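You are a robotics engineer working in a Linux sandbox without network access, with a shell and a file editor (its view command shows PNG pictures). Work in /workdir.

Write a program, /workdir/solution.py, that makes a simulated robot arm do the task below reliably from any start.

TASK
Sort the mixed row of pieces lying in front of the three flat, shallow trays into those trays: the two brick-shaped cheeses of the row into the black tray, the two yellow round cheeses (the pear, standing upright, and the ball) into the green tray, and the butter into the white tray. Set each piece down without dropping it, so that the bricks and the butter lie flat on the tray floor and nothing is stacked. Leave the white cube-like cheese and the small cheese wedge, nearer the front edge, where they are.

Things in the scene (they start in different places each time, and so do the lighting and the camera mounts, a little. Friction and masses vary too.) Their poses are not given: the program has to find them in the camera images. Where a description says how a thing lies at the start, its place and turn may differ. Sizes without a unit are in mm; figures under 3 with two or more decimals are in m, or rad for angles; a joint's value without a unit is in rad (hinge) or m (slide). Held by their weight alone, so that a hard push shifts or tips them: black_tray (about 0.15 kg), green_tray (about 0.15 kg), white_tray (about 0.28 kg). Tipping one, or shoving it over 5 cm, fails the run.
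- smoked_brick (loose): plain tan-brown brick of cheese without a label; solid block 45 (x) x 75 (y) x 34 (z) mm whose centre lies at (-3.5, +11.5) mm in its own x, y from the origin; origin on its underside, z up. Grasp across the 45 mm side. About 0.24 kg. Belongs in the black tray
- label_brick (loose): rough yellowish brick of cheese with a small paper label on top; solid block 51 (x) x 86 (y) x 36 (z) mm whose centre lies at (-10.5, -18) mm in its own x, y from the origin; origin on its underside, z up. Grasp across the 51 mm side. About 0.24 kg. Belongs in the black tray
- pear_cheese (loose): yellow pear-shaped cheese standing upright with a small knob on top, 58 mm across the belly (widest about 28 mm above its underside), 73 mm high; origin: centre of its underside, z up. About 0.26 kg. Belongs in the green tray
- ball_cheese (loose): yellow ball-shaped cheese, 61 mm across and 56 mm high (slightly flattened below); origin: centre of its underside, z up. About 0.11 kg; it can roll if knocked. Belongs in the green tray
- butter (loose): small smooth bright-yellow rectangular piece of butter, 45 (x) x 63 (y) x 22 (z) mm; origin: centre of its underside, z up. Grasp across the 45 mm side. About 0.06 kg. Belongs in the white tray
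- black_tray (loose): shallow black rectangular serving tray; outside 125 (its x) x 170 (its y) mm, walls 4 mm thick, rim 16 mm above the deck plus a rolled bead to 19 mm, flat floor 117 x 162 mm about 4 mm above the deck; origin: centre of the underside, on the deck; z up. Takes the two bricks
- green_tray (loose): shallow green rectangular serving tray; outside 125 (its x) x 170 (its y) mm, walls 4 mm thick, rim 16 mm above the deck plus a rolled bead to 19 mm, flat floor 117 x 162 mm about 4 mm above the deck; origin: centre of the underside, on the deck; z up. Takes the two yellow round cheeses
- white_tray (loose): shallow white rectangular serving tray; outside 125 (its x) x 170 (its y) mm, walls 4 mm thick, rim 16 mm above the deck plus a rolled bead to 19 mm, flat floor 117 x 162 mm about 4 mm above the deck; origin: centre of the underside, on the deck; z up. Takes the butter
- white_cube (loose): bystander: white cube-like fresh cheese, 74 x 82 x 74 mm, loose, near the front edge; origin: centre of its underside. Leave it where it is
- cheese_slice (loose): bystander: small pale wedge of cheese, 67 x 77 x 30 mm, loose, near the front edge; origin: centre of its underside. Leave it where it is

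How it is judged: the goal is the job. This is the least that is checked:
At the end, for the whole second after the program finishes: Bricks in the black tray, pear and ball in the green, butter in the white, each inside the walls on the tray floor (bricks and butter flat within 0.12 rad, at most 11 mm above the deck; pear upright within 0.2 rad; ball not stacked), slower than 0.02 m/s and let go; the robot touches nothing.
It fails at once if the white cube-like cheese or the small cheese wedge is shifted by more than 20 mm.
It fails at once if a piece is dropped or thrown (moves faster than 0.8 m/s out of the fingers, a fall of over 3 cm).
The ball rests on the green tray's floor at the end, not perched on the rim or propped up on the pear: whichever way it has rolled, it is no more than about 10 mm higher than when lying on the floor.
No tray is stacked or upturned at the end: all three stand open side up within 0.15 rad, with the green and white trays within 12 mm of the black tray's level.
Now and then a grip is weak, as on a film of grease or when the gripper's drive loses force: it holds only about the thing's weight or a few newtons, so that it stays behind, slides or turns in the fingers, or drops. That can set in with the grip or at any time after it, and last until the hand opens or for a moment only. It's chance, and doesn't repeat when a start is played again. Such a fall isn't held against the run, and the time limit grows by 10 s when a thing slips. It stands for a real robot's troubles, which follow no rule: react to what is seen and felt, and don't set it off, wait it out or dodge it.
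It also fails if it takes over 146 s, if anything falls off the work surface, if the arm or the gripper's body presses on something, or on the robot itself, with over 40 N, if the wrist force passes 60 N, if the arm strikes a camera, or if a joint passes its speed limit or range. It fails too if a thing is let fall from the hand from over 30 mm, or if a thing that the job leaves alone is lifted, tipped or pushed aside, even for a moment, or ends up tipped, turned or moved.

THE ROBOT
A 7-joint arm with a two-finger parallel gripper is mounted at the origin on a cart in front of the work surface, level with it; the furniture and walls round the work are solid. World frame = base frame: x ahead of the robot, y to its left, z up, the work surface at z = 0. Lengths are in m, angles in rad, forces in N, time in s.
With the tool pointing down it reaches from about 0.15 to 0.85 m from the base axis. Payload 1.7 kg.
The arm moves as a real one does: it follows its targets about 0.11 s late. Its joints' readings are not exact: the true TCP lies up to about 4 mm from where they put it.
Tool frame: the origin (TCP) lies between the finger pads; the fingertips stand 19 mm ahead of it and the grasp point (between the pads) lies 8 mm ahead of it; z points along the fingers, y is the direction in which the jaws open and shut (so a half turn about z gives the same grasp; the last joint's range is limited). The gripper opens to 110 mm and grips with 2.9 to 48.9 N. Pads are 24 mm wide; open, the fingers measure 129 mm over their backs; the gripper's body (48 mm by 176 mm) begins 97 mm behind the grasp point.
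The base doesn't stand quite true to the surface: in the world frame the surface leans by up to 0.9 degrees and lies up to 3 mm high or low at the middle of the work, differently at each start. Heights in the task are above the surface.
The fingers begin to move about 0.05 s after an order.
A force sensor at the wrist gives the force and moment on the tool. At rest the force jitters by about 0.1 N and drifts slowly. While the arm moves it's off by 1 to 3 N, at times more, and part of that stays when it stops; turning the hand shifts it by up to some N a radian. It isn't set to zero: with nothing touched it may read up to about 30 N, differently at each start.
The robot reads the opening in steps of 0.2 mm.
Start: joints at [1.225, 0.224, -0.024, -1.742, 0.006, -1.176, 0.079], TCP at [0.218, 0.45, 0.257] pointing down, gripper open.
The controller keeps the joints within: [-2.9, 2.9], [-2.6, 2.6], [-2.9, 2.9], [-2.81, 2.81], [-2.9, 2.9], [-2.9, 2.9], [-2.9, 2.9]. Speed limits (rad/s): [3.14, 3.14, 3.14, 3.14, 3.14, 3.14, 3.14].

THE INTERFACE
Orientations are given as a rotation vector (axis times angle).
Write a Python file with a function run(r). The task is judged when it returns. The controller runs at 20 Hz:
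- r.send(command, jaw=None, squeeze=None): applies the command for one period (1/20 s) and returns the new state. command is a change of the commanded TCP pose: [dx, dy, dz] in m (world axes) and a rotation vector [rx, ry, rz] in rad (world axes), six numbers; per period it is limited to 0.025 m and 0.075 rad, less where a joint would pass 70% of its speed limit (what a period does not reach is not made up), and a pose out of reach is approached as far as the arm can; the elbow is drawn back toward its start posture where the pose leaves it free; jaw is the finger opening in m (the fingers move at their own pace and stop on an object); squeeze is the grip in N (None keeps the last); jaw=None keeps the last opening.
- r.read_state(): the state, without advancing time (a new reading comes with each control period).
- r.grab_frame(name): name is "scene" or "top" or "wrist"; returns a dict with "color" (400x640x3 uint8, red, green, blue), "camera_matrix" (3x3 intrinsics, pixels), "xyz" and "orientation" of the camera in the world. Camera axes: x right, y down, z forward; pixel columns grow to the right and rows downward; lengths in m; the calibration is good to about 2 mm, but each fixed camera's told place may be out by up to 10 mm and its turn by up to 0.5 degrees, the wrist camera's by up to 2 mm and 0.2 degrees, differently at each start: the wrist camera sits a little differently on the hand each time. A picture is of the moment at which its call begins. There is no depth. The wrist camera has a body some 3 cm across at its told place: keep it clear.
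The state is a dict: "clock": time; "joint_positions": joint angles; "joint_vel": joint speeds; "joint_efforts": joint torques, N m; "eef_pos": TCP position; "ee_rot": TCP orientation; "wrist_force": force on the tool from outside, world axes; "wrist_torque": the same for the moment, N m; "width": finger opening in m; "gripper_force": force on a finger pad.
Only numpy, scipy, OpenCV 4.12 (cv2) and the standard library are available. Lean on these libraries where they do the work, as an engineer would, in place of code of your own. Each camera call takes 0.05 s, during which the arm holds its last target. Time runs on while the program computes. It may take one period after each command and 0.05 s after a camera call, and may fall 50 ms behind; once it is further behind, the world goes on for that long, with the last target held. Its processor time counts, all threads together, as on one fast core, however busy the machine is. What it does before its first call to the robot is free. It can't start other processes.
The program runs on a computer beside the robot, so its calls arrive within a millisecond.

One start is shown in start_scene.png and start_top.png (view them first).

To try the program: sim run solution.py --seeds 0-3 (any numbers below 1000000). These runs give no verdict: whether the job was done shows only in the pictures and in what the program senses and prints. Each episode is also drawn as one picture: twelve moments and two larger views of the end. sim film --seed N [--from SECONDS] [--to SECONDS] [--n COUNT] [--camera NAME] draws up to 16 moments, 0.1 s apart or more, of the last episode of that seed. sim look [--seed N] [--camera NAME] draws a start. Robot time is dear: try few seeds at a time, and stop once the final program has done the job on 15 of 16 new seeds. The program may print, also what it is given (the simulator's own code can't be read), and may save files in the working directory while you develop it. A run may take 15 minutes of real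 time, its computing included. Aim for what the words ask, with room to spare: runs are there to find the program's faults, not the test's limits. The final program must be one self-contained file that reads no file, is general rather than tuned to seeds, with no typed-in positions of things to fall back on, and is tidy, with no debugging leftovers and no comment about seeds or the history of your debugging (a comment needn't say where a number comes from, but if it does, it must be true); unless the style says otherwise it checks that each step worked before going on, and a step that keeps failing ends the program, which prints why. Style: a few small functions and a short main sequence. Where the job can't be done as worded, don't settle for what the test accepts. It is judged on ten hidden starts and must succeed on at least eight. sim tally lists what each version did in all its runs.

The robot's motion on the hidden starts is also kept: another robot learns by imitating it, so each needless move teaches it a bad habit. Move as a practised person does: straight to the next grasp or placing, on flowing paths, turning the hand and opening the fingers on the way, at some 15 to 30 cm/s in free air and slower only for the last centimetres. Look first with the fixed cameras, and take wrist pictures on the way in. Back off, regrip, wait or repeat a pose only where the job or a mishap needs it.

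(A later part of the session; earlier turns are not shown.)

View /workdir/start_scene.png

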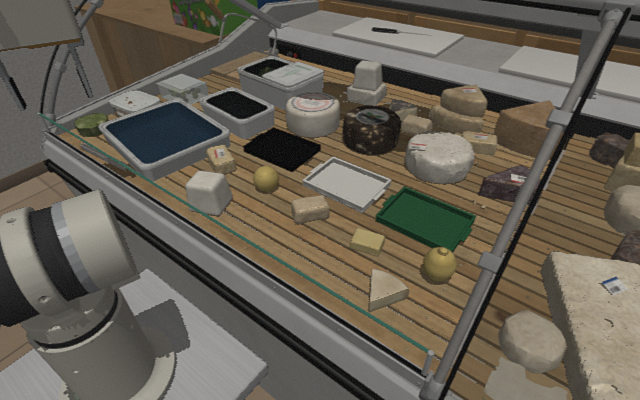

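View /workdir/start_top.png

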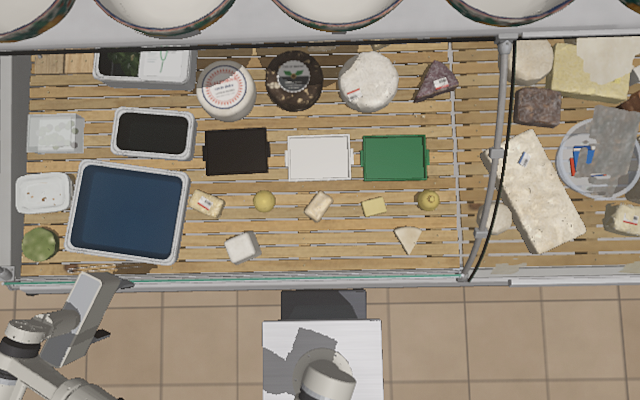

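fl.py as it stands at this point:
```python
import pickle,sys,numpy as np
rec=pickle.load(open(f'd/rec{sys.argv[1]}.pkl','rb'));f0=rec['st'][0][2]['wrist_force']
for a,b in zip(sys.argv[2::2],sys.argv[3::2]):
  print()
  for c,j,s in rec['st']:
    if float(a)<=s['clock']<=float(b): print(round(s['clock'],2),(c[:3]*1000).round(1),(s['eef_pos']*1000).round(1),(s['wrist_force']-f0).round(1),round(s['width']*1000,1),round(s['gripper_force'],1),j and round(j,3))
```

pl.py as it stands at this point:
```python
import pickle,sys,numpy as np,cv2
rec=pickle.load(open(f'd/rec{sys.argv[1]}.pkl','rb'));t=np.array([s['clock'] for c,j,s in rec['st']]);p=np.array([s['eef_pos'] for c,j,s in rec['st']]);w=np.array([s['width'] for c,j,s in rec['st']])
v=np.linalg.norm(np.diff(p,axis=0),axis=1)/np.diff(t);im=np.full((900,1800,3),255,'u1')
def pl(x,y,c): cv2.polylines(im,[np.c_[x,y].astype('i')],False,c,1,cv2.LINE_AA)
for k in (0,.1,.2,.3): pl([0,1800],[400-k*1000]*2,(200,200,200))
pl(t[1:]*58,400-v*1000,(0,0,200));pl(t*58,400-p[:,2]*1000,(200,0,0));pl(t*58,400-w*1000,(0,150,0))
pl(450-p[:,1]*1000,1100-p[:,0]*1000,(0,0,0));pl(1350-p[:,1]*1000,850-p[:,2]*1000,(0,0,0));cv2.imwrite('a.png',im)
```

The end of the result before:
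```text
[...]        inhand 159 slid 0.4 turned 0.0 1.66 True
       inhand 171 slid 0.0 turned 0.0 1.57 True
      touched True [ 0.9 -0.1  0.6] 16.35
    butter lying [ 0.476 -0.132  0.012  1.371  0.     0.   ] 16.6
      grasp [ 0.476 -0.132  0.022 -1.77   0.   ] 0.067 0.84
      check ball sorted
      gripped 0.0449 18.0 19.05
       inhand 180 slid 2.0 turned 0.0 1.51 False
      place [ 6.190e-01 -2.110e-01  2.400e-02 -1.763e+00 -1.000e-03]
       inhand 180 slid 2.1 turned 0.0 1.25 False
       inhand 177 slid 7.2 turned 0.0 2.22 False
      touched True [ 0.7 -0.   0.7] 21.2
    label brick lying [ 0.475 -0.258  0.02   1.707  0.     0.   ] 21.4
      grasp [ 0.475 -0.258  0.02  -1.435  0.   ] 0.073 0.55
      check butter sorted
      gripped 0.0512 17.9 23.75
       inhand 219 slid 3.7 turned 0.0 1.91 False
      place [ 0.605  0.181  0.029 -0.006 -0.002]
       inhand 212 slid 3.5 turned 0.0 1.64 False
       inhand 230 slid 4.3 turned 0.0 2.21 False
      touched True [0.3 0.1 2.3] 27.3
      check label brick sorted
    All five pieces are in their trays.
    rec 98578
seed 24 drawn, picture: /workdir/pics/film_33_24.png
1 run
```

```bash
cd /workdir && python3 fl.py 98578 10.2 11.4; python3 pl.py 98578
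```

View /workdir/pics/film_33_24.png

View /workdir/a.png

```text

10.2 [ 2.6  5.  -3.1] [592.4 234.   94.2] [-0.3  1.3 -1.5] 46.0 17.8 None
10.3 [ 2.   3.6 -4.9] [597.7 244.9  90.7] [ 0.   1.8 -2.6] 46.0 17.8 None
10.35 [ 1.5  2.2 -6.5] [598.9 247.7  88.4] [-0.4  0.8 -2. ] 46.0 17.8 None
10.4 [ 1.1  1.  -7.5] [600.2 249.4  84.8] [-0.7  0.3 -2.7] 46.0 17.8 None
10.45 [ 0.7  0.2 -7.6] [602.1 250.8  79.5] [ 0.2 -0.2 -3.5] 46.0 17.8 None
10.5 [ 0.4 -0.1 -6.9] [603.3 252.4  72.7] [ 1.2 -0.7 -1.6] 46.0 17.8 None
10.55 [ 0.1 -0.1 -5.6] [604.2 253.8  65.4] [ 0.5 -0.1 -3.1] 46.0 17.8 None
10.6 [ 0.   0.  -4.1] [604.5 254.2  58.1] [ 0.7  0.7 -2.8] 46.0 17.8 None
10.65 [ 0.   0.  -2.8] [604.1 253.8  51.8] [-0.4  0.8 -2.9] 46.0 17.8 None
10.7 [ 0.  0. -2.] [603.8 253.3  46.9] [ 0.1  0.6 -3.7] 46.0 17.8 None
10.75 [ 0.   0.  -1.5] [603.8 252.8  43.6] [ 0.2  0.6 -2.9] 46.0 17.8 None
10.8 [ 0.   0.  -1.4] [604.  252.7  41.5] [ 0.8 -0.1 -3.1] 46.0 17.8 None
10.85 [ 0.   0.  -1.4] [604.3 252.6  40.8] [-3.6 -0.6 12.2] 46.0 17.7 None
10.9 [0.1 0.1 4.6] [605.2 252.6  40.6] [-3.1 -0.8 12.1] 45.8 17.8 None
10.95 [0. 0. 0.] [605.6 252.7  40.7] [-0.2  0.1  0.4] 45.8 17.8 0.054
11.0 [0. 0. 0.] [605.5 252.7  40.9] [ 0.4  0.3 -0. ] 49.3 0.0 0.054
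11.05 [0. 0. 0.] [605.3 252.8  41.1] [0.  0.3 0.3] 52.3 0.0 0.054
11.1 [0. 0. 0.] [605.1 252.8  41.2] [-0.   0.3  0.1] 53.5 0.0 0.054
11.15 [0.  0.  0.1] [604.9 252.8  41.2] [0.4 0.2 0.2] 53.7 0.0 None
11.2 [0.  0.  0.6] [604.8 252.8  41.2] [0.  0.1 0.2] 53.9 0.0 None
11.25 [0.  0.  1.5] [604.7 252.8  41.4] [-0.3 -0.2 -0.3] 53.9 0.0 None
11.3 [0.  0.  2.9] [604.6 252.8  42. ] [-0.2 -0.1 -0.4] 53.9 0.0 None
11.35 [0.  0.  4.4] [604.4 252.7  43.5] [ 0.  -0.5 -0.6] 53.9 0.0 None
11.4 [0. 0. 6.] [604.  252.6  46.1] [-0.1  0.3 -0.9] 53.9 0.0 None
```

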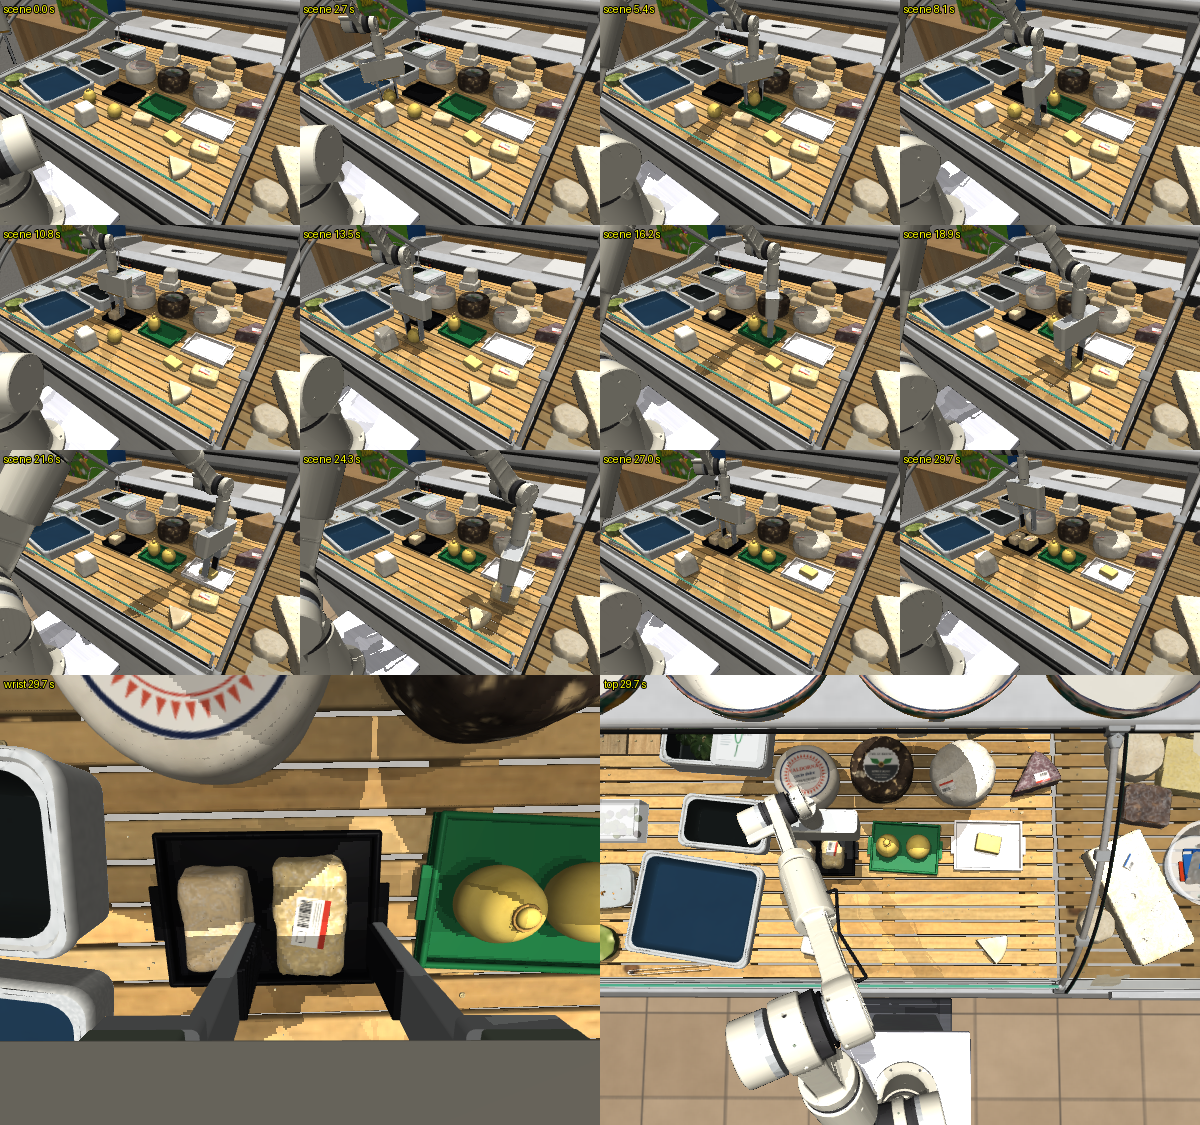

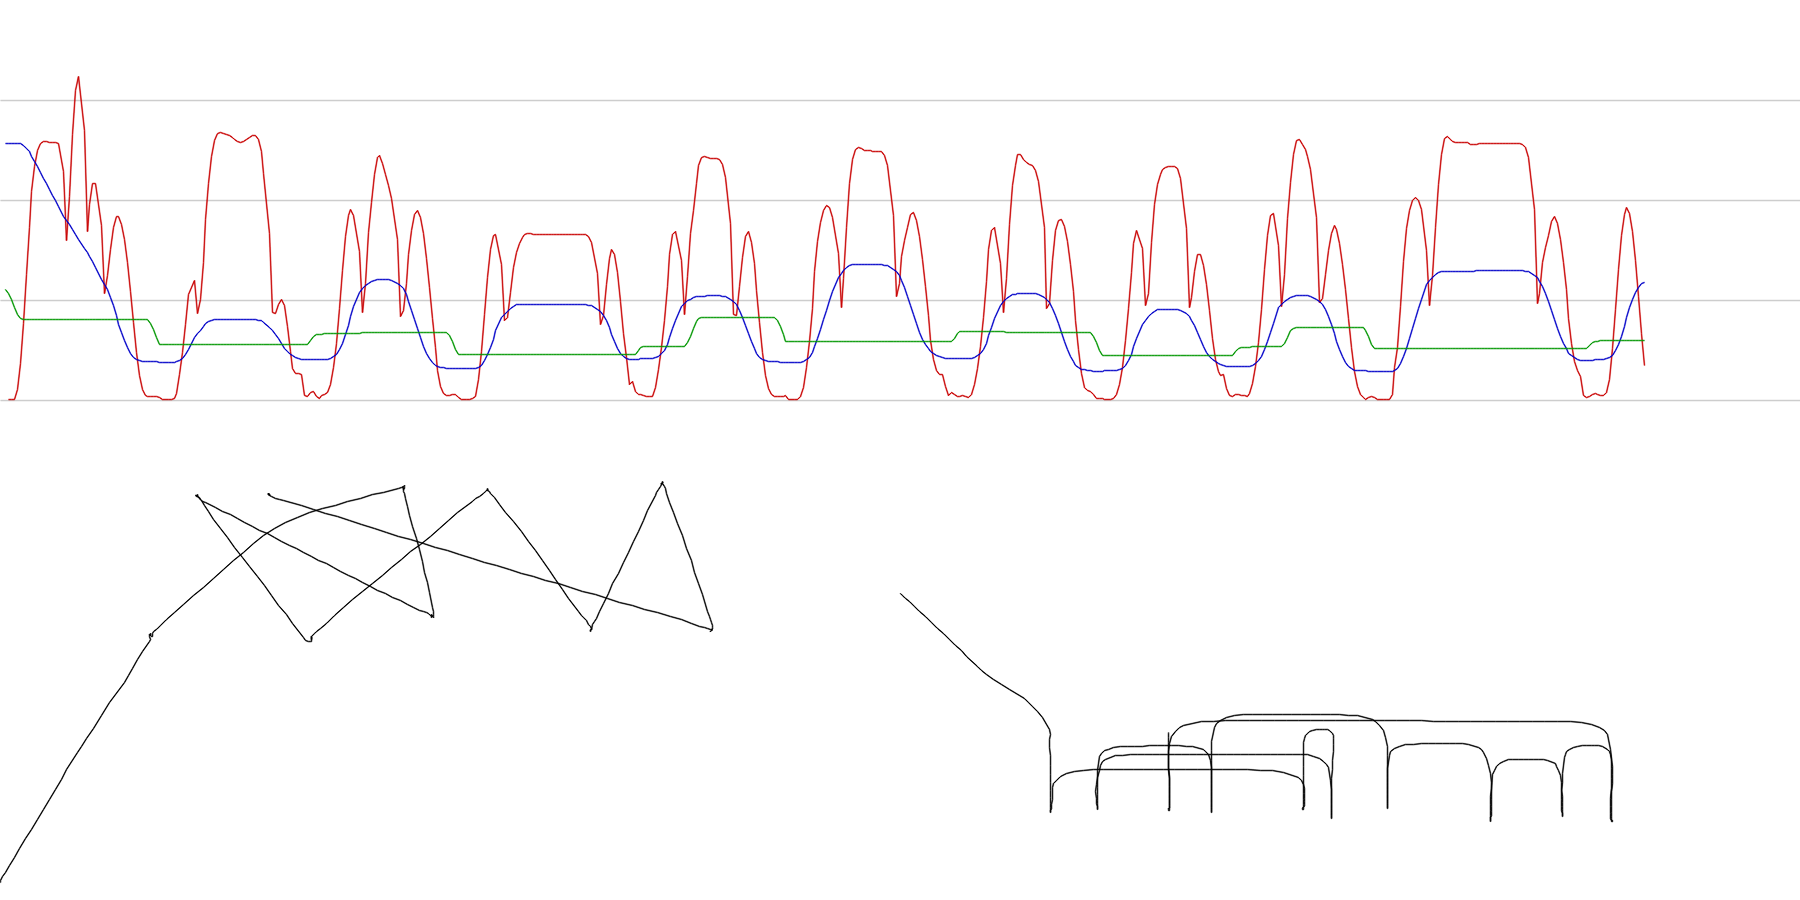

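```bash
cd /workdir && tail -n 16 devh.py | grep -a "^HOOK"; . ./fn.sh; mkhook "$(tail -n 16 devh.py | grep -a '^HOOK' | cut -d= -f2)"; sim run devh.py --seeds 17,19 2>&1 | grep -av "route\|inhand\|tray lying" | cut -c1-150
```

```text
HOOK={'pear':0.1,'ball':0.1,'label brick':0.09,'smoked brick':0.06,'butter':0.08}
seed 17: stopped at 44.97 s: the arm or the gripper's body pressed on something with over 40 N (arm wrist1 on display_case_c3) (44.97 s, 0.19 s of it 
  peaks (forces smoothed over 0.04 s; joint_speed as a share of its limit): {'wrist_N': 14.6, 'joint_speed': 0.44}
  printed:
    label brick lying [0.481 0.313 0.02  1.132 0.    0.   ] 0.0
      grasp [0.481 0.313 0.02  1.132 0.   ] 0.073 0.13
       refine label brick lying 228 [493.6 311.4  28.3] [1.24 0.   0.  ] 1.47
       refine label brick lying 182 [494.8 307.5  24.5] [1.24 0.   0.  ] 1.24
       refine label brick lying 268 [494.7 309.2  24.9] [1.24 0.   0.  ] 1.37
      gripped 0.051 18.0 2.85
      place [ 0.623  0.243  0.029 -0.028 -0.   ]
    HOOK drop [ 0.534  0.289  0.098  0.852 -0.002 -0.   ]
    label brick: it slipped out of the fingers.
    label brick lost [ 0.569  0.27   0.098  0.513 -0.002 -0.   ] 4.55
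       search label brick 161 [ 479.4 -398.1   22.3] [0.04 0.   0.  ] 3.81 0.48
       search label brick 77 [501.6 313.5  31.7] [0.71 0.   1.57] 1.09 0.15
       search label brick 47 [731.  256.1  25. ] [1.57 0.   0.  ] 1.06 0.23
       search label brick 39 [ 739.8 -148.4   23.3] [1.76 0.   0.  ] 0.6 0.25
       search label brick 216 [514.8 308.8  31.5] [0.64 0.   1.57] 1.19 0.18
      grasp [0.515 0.309 0.025 0.639 0.   ] 0.048 10.6
       refine label brick lying 239 [513.9 308.8  31.4] [0.65 0.   1.57] 1.35
      gripped 0.0359 18.0 10.8167
      place [ 0.63   0.236  0.028 -0.09   0.002]
      touched True [-0.2  0.8  0.1] 13.0667
    butter lying [0.489 0.181 0.012 3.254 0.    0.   ] 13.3667
      grasp [0.489 0.181 0.025 0.112 0.   ] 0.067 0.18
       refine label brick placed 301 [631.4 235.7  35.3] [3.04 0.   1.57] 1.17
      check label brick lost
       refine butter lying 231 [491.9 176.5  16.2] [3.16 0.   0.  ] 0.58
      gripped 0.0451 18.0 15.6667
      place [ 0.599 -0.003  0.028  0.022  0.001]
    HOOK drop [ 5.23e-01  1.28e-01  5.90e-02 -3.09e+00  2.00e-03  0.00e+00]
    butter: it slipped out of the fingers.
    label brick lost [0.631 0.236 0.035 3.037 0.    1.571] 17.0667
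       search label brick 239 [631.6 234.   35.5] [3.15 0.   1.57] 1.28 0.2
      grasp [0.632 0.234 0.04  1.58  0.15 ] 0.108 6.65
       refine label brick lying 255 [628.1 238.8  35.4] [3.04 0.   1.57] 1.07
      gripped 0.0865 18.0 21.9333
      place [ 0.63   0.232  0.038  1.476 -0.9  ]
      touched True [0.6 1.1 1.9] 24.0333
    butter lost [ 5.65e-01  5.60e-02  5.90e-02 -3.09e+00 -1.00e-03  0.00e+00] 24.2333
       refine label brick placed 144 [631.  229.8  28.9] [3.08 0.   0.  ] 0.91
      check label brick sorted
       search butter 135 [ 524.6 -394.7   15.5] [-0.07  0.    0.  ] 4.34 0.09
       search butter 69 [528.2 106.5  16.2] [3.14 0.   0.  ] 0.55 0.08
       search butter 207 [539.9 102.9  23.5] [3.1  0.02 0.44] 0.85 0.12
      grasp [0.54  0.103 0.026 1.532 0.15 ] 0.085 3.0
       refine butter lying 228 [539.7 102.7  23.4] [3.08 0.   0.47] 1.01
      gripped 0.0633 17.9 32.1917
      place [ 0.597 -0.     0.023  1.51  -0.315]
      touched True [ 0.8  0.6 -1.5] 34.0417
    pear lying [0.451 0.    0.028 1.576 0.    0.   ] 34.2417
      grasp [0.451 0.    0.031 1.521 0.   ] 0.08 0.2
       refine butter placed 243 [601.6   1.   20.3] [3.09 0.   0.  ] 1.41
      check butter sorted
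       refine pear lying 246 [446.5   2.2  32.9] [1.58 0.   0.  ] 0.75
       refine pear lying 154 [446.4   3.5  32.9] [1.58 0.   0.  ] 0.41
      gripped 0.0566 18.0 36.6917
         pear axis 0.3 [0.   0.01 1.  ]
      place [ 6.150e-01 -1.860e-01  3.500e-02  1.523e+00  1.000e-03]
         pear axis 0.32 [0.01 0.   1.  ]
    HOOK drop [ 0.517 -0.076  0.086  1.52   0.     0.   ]
    pear: it slipped out of the fingers.
    pear lost [ 5.700e-01 -1.370e-01  8.600e-02  1.522e+00  1.000e-03  0.000e+00] 38.3417
       search pear 199 [ 616.2 -108.4   34.6] [1.54 1.75 0.  ] 2.19 0.15
      grasp [ 0.616 -0.108  0.035  1.545  0.45 ] 0.08 4.12
       refine pear lying 226 [ 615.8 -105.5   34.3] [1.54 1.75 0.  ] 2.7
      gripped 0.0589 18.0 41.5917
      place [ 0.615 -0.187  0.04   1.947 -0.9  ]
      touched True [0.4 2.2 6.5] 43.9917
    ball lying [ 0.473 -0.285  0.029  3.141  0.     0.   ] 44.2417
      grasp [ 0.473 -0.285  0.031  1.947  0.   ] 0.083 0.29
      check pear lost
    rec 61469
seed 19: ran (53.37 s, 0.07 s of it while the program computed)
  peaks (forces smoothed over 0.04 s; joint_speed as a share of its limit): {'wrist_N': 19.52, 'joint_speed': 0.45}
  printed:
    butter lying [0.472 0.299 0.012 1.962 0.    0.   ] 0.0
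      grasp [0.472 0.299 0.02  1.962 0.   ] 0.067 0.71
       refine butter lying 104 [470.4 288.6  11. ] [1.89 0.   0.  ] 0.64
       refine butter lying 209 [468.8 289.2  11.2] [1.89 0.   0.  ] 0.42
      gripped 0.0451 18.0 2.85
      place [ 6.09e-01  2.26e-01  2.50e-02  1.89e+00 -1.00e-03]
    HOOK drop [ 0.532  0.261  0.054  1.89  -0.     0.   ]
    butter: it slipped out of the fingers.
    butter lost [ 6.030e-01  2.270e-01  5.100e-02  1.889e+00 -1.000e-03  0.000e+00] 4.3
       search butter 201 [584.1 247.2  16.9] [1.75 0.   0.  ] 0.88 0.13
    smoked brick lying [0.472 0.138 0.018 1.542 0.    0.   ] 5.4
      grasp [0.472 0.138 0.021 1.542 0.   ] 0.068 0.38
       refine smoked brick lying 191 [465.7 141.9  20.5] [1.5 0.  0. ] 1.64
      gripped 0.0458 18.0 7.35
      place [ 0.6    0.047  0.026 -0.071 -0.   ]
    HOOK drop [ 0.545  0.083  0.062  0.639 -0.001 -0.   ]
    smoked brick: it slipped out of the fingers.
    smoked brick held [ 0.576  0.061  0.062  0.279 -0.001 -0.   ] 9.35
      place [ 0.606  0.039  0.025 -0.073 -0.   ]
      touched True [-28.2  21.2  38.3] 9.65
    smoked brick: it did not come down on the tray's floor.
    smoked brick held [ 0.577  0.06   0.061  0.232 -0.002 -0.   ] 9.85
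      place [ 0.606  0.039  0.025 -0.073 -0.   ]
      touched True [-8.9 10.7 37.3] 10.4
    smoked brick: it did not come down on the tray's floor.
    smoked brick held [ 0.592  0.051  0.061 -0.018 -0.002 -0.   ] 10.6
      place [ 0.606  0.039  0.025 -0.073 -0.   ]
    smoked brick: it slipped out of the fingers.
    smoked brick lost [ 0.591  0.051  0.059 -0.023  0.003 -0.   ] 11.0
       search smoked brick 242 [583.5  56.8  38.2] [0.23 0.   0.  ] 0.87 0.1
      grasp [0.584 0.057 0.04  0.233 0.   ] 0.068 0.18
       refine smoked brick lying 286 [583.   57.7  37.7] [0.24 0.   0.  ] 1.26
      gripped 0.0456 18.0 14.2
      place [ 0.618  0.029  0.024 -0.214 -0.001]
      touched True [ 0.7 -0.3  2.7] 15.7
    ball lying [ 0.454 -0.006  0.029  2.696  0.     0.   ] 15.9
      grasp [ 0.454 -0.006  0.027 -0.254  0.   ] 0.083 0.15
       refine smoked brick placed 270 [618.7  28.   23.5] [-0.28  0.    0.  ] 0.88
      check smoked brick sorted
       refine ball lying 210 [456.4  -2.2  30.2] [2.7 0.  0. ] 0.41
      gripped 0.0575 18.0 18.3
      place [ 0.59  -0.165  0.032 -1.054 -0.002]
    HOOK drop [ 0.49  -0.032  0.073  2.74   0.003  0.   ]
    ball: it slipped out of the fingers.
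    ball lost [ 5.550e-01 -8.600e-02  7.200e-02  2.478e+00  1.000e-03  0.000e+00] 19.65
       search ball 62 [357.4 -42.9  30.1] [3.12 0.   0.  ] 0.25 0.03
       search ball 184 [356.9 -53.1  30.1] [3.14 0.   0.  ] 0.53 0.1
      grasp [ 0.357 -0.053  0.027  0.     0.   ] 0.083 0.1
       refine ball lying 199 [357.2 -53.2  30.1] [3.14 0.   0.  ] 0.79
      gripped 0.0594 18.0 27.2
      place [ 0.587 -0.167  0.03  -0.999  0.002]
      touched True [0.3 1.3 4.4] 29.8
    pear lying [ 0.463 -0.133  0.028  0.857  0.     0.   ] 30.0
      grasp [ 0.463 -0.133  0.027 -1.     0.   ] 0.08 0.3
       refine ball placed 236 [ 589.2 -164.3   33.9] [2.14 0.   0.  ] 0.78
      check ball sorted
       refine pear lying 159 [ 459.6 -131.3   29.3] [0.86 0.   0.  ] 0.7
      gripped 0.0562 17.9 32.3
         pear axis 0.42 [-0.01 -0.02  1.  ]
      place [ 0.586 -0.245  0.031 -0.998  0.001]
         pear axis 0.41 [-0.01 -0.02  1.  ]
    HOOK drop [ 0.492 -0.158  0.113  0.572  0.    -0.001]
    pear: it slipped out of the fingers.
    pear lost [ 0.549 -0.21   0.113  0.572  0.     0.001] 33.85
         pear axis 0.2 [0.78 0.33 0.53]
       search pear 204 [ 567.2 -268.    34.1] [0.4  1.01 0.  ] 1.22 0.19
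      grasp [ 0.567 -0.268  0.036 -2.742 -0.9  ] 0.08 6.03
       refine pear lying 187 [ 565.2 -267.5   34.1] [0.4  1.01 0.  ] 1.3
      gripped 0.0558 18.0 38.4167
         pear axis 0.36 [0.9  0.37 0.21]
      place [ 0.587 -0.247  0.035 -2.34   0.111]
         pear axis 0.37 [0.72 0.41 0.56]
      touched True [0.8 0.  2. ] 40.9167
    label brick lying [ 0.477 -0.296  0.02   1.718  0.     0.   ] 41.1667
      grasp [ 0.477 -0.296  0.023 -1.424 -0.2  ] 0.063 2.84
         pear axis 0.36 [-0.    0.02  1.  ]
       refine pear placed 210 [ 579.2 -256.4   33.2] [0.8 0.  0. ] 0.5
      check pear sorted
       refine label brick lying 253 [ 479.4 -299.8   21.1] [1.68 0.   0.  ] 1.12
       refine label brick lying 238 [ 479.3 -300.    20.9] [1.73 0.   0.  ] 0.79
      gripped 0.052 17.6 43.8167
      place [ 0.604 -0.044  0.028 -0.25  -0.2  ]
    HOOK drop [ 5.280e-01 -1.400e-01  1.050e-01  2.457e+00 -1.000e-03  0.000e+00]
    label brick: it slipped out of the fingers.
    label brick lost [ 5.790e-01 -7.500e-02  1.050e-01  2.747e+00  1.000e-03  0.000e+00] 45.9167
       search label brick 237 [547.4 -89.6  40.3] [ 2.37 -0.   -0.01] 1.35 0.15
      grasp [ 0.547 -0.09   0.04  -0.767  0.   ] 0.073 0.44
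       refine label brick lying 321 [546.1 -90.8  40.1] [ 2.37 -0.   -0.01] 1.29
      gripped 0.0512 17.9 49.0167
      place [ 0.604 -0.044  0.024 -0.255 -0.003]
      touched True [ 0.1 -0.6  3.6] 50.9167
       refine label brick placed 304 [605.4 -41.5  25.1] [2.92 0.   0.  ] 0.63
      check label brick sorted
    All five pieces are in their trays.
    rec 76359
seed 17 drawn, picture: /workdir/pics/film_35_17.png
seed 19 drawn, picture: /workdir/pics/film_35_19.png
2 run
```

View /workdir/pics/film_35_17.png

```bash
cd /workdir && python3 sh.py 61469 38 46; cat sh.py
```

View /workdir/b.png

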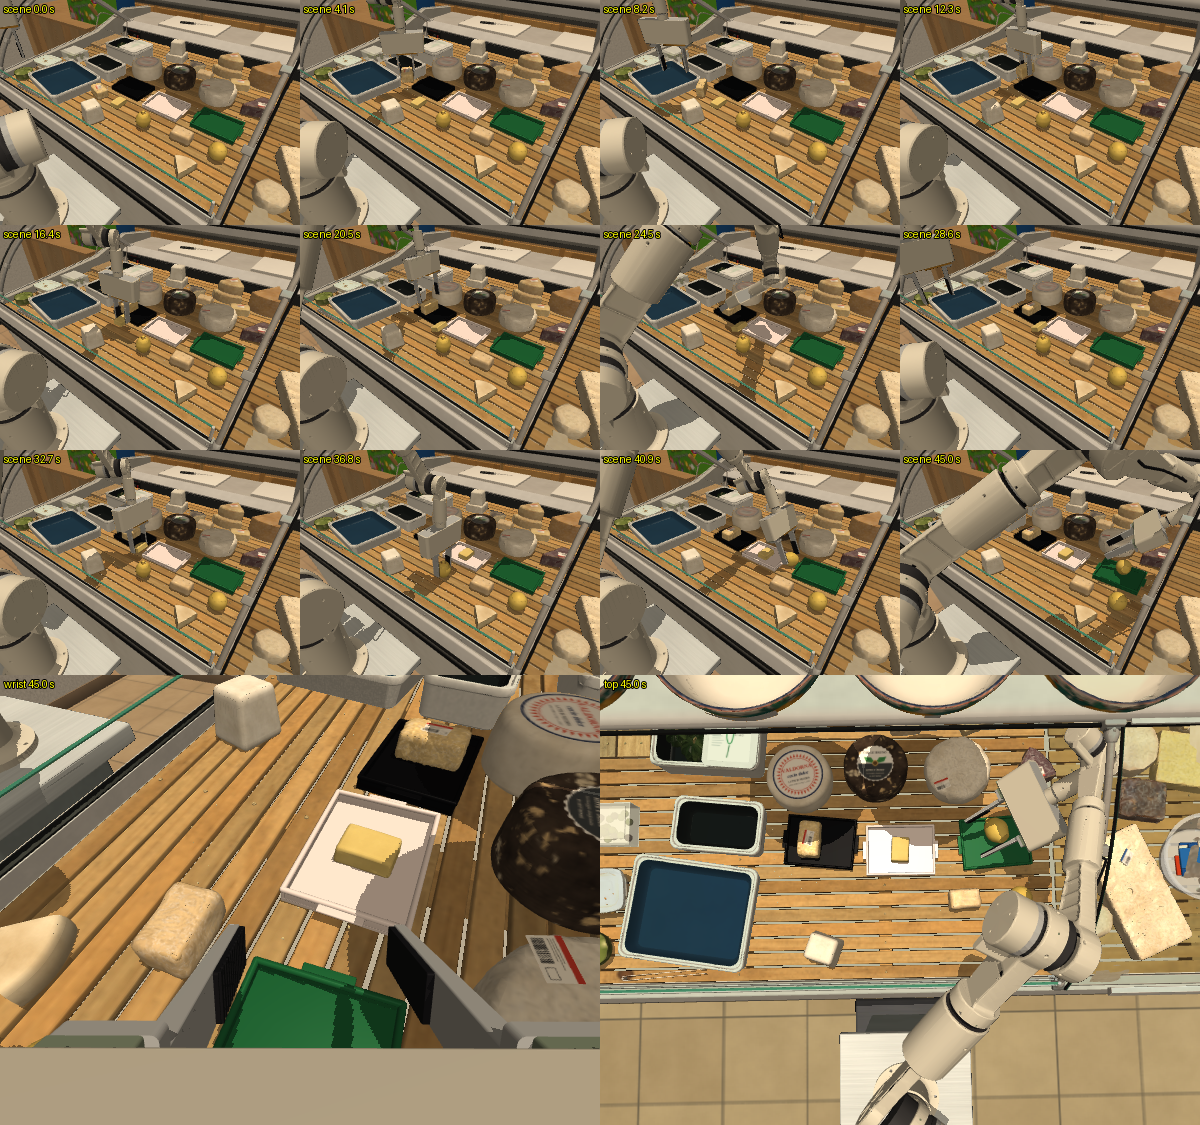

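```text
import pickle,sys,cv2,numpy as np
rec=pickle.load(open(f'd/rec{sys.argv[1]}.pkl','rb'));o=[]
for n,f,s in rec['fr'][1:]:
    if any(float(a)<=s['clock']<=float(b) for a,b in zip(sys.argv[2::2],sys.argv[3::2])):
        im=cv2.resize(f['color'][90:340,190:490,::-1],None,fx=1.6,fy=1.6,interpolation=cv2.INTER_CUBIC);cv2.putText(im,'%.2f'%s['clock'],(5,20),0,.6,(0,255,255),2);o.append(im)
o+=[o[0]*0]*(-len(o)%4);cv2.imwrite('b.png',np.vstack([np.hstack(o[i:i+4]) for i in range(0,len(o),4)]))
```

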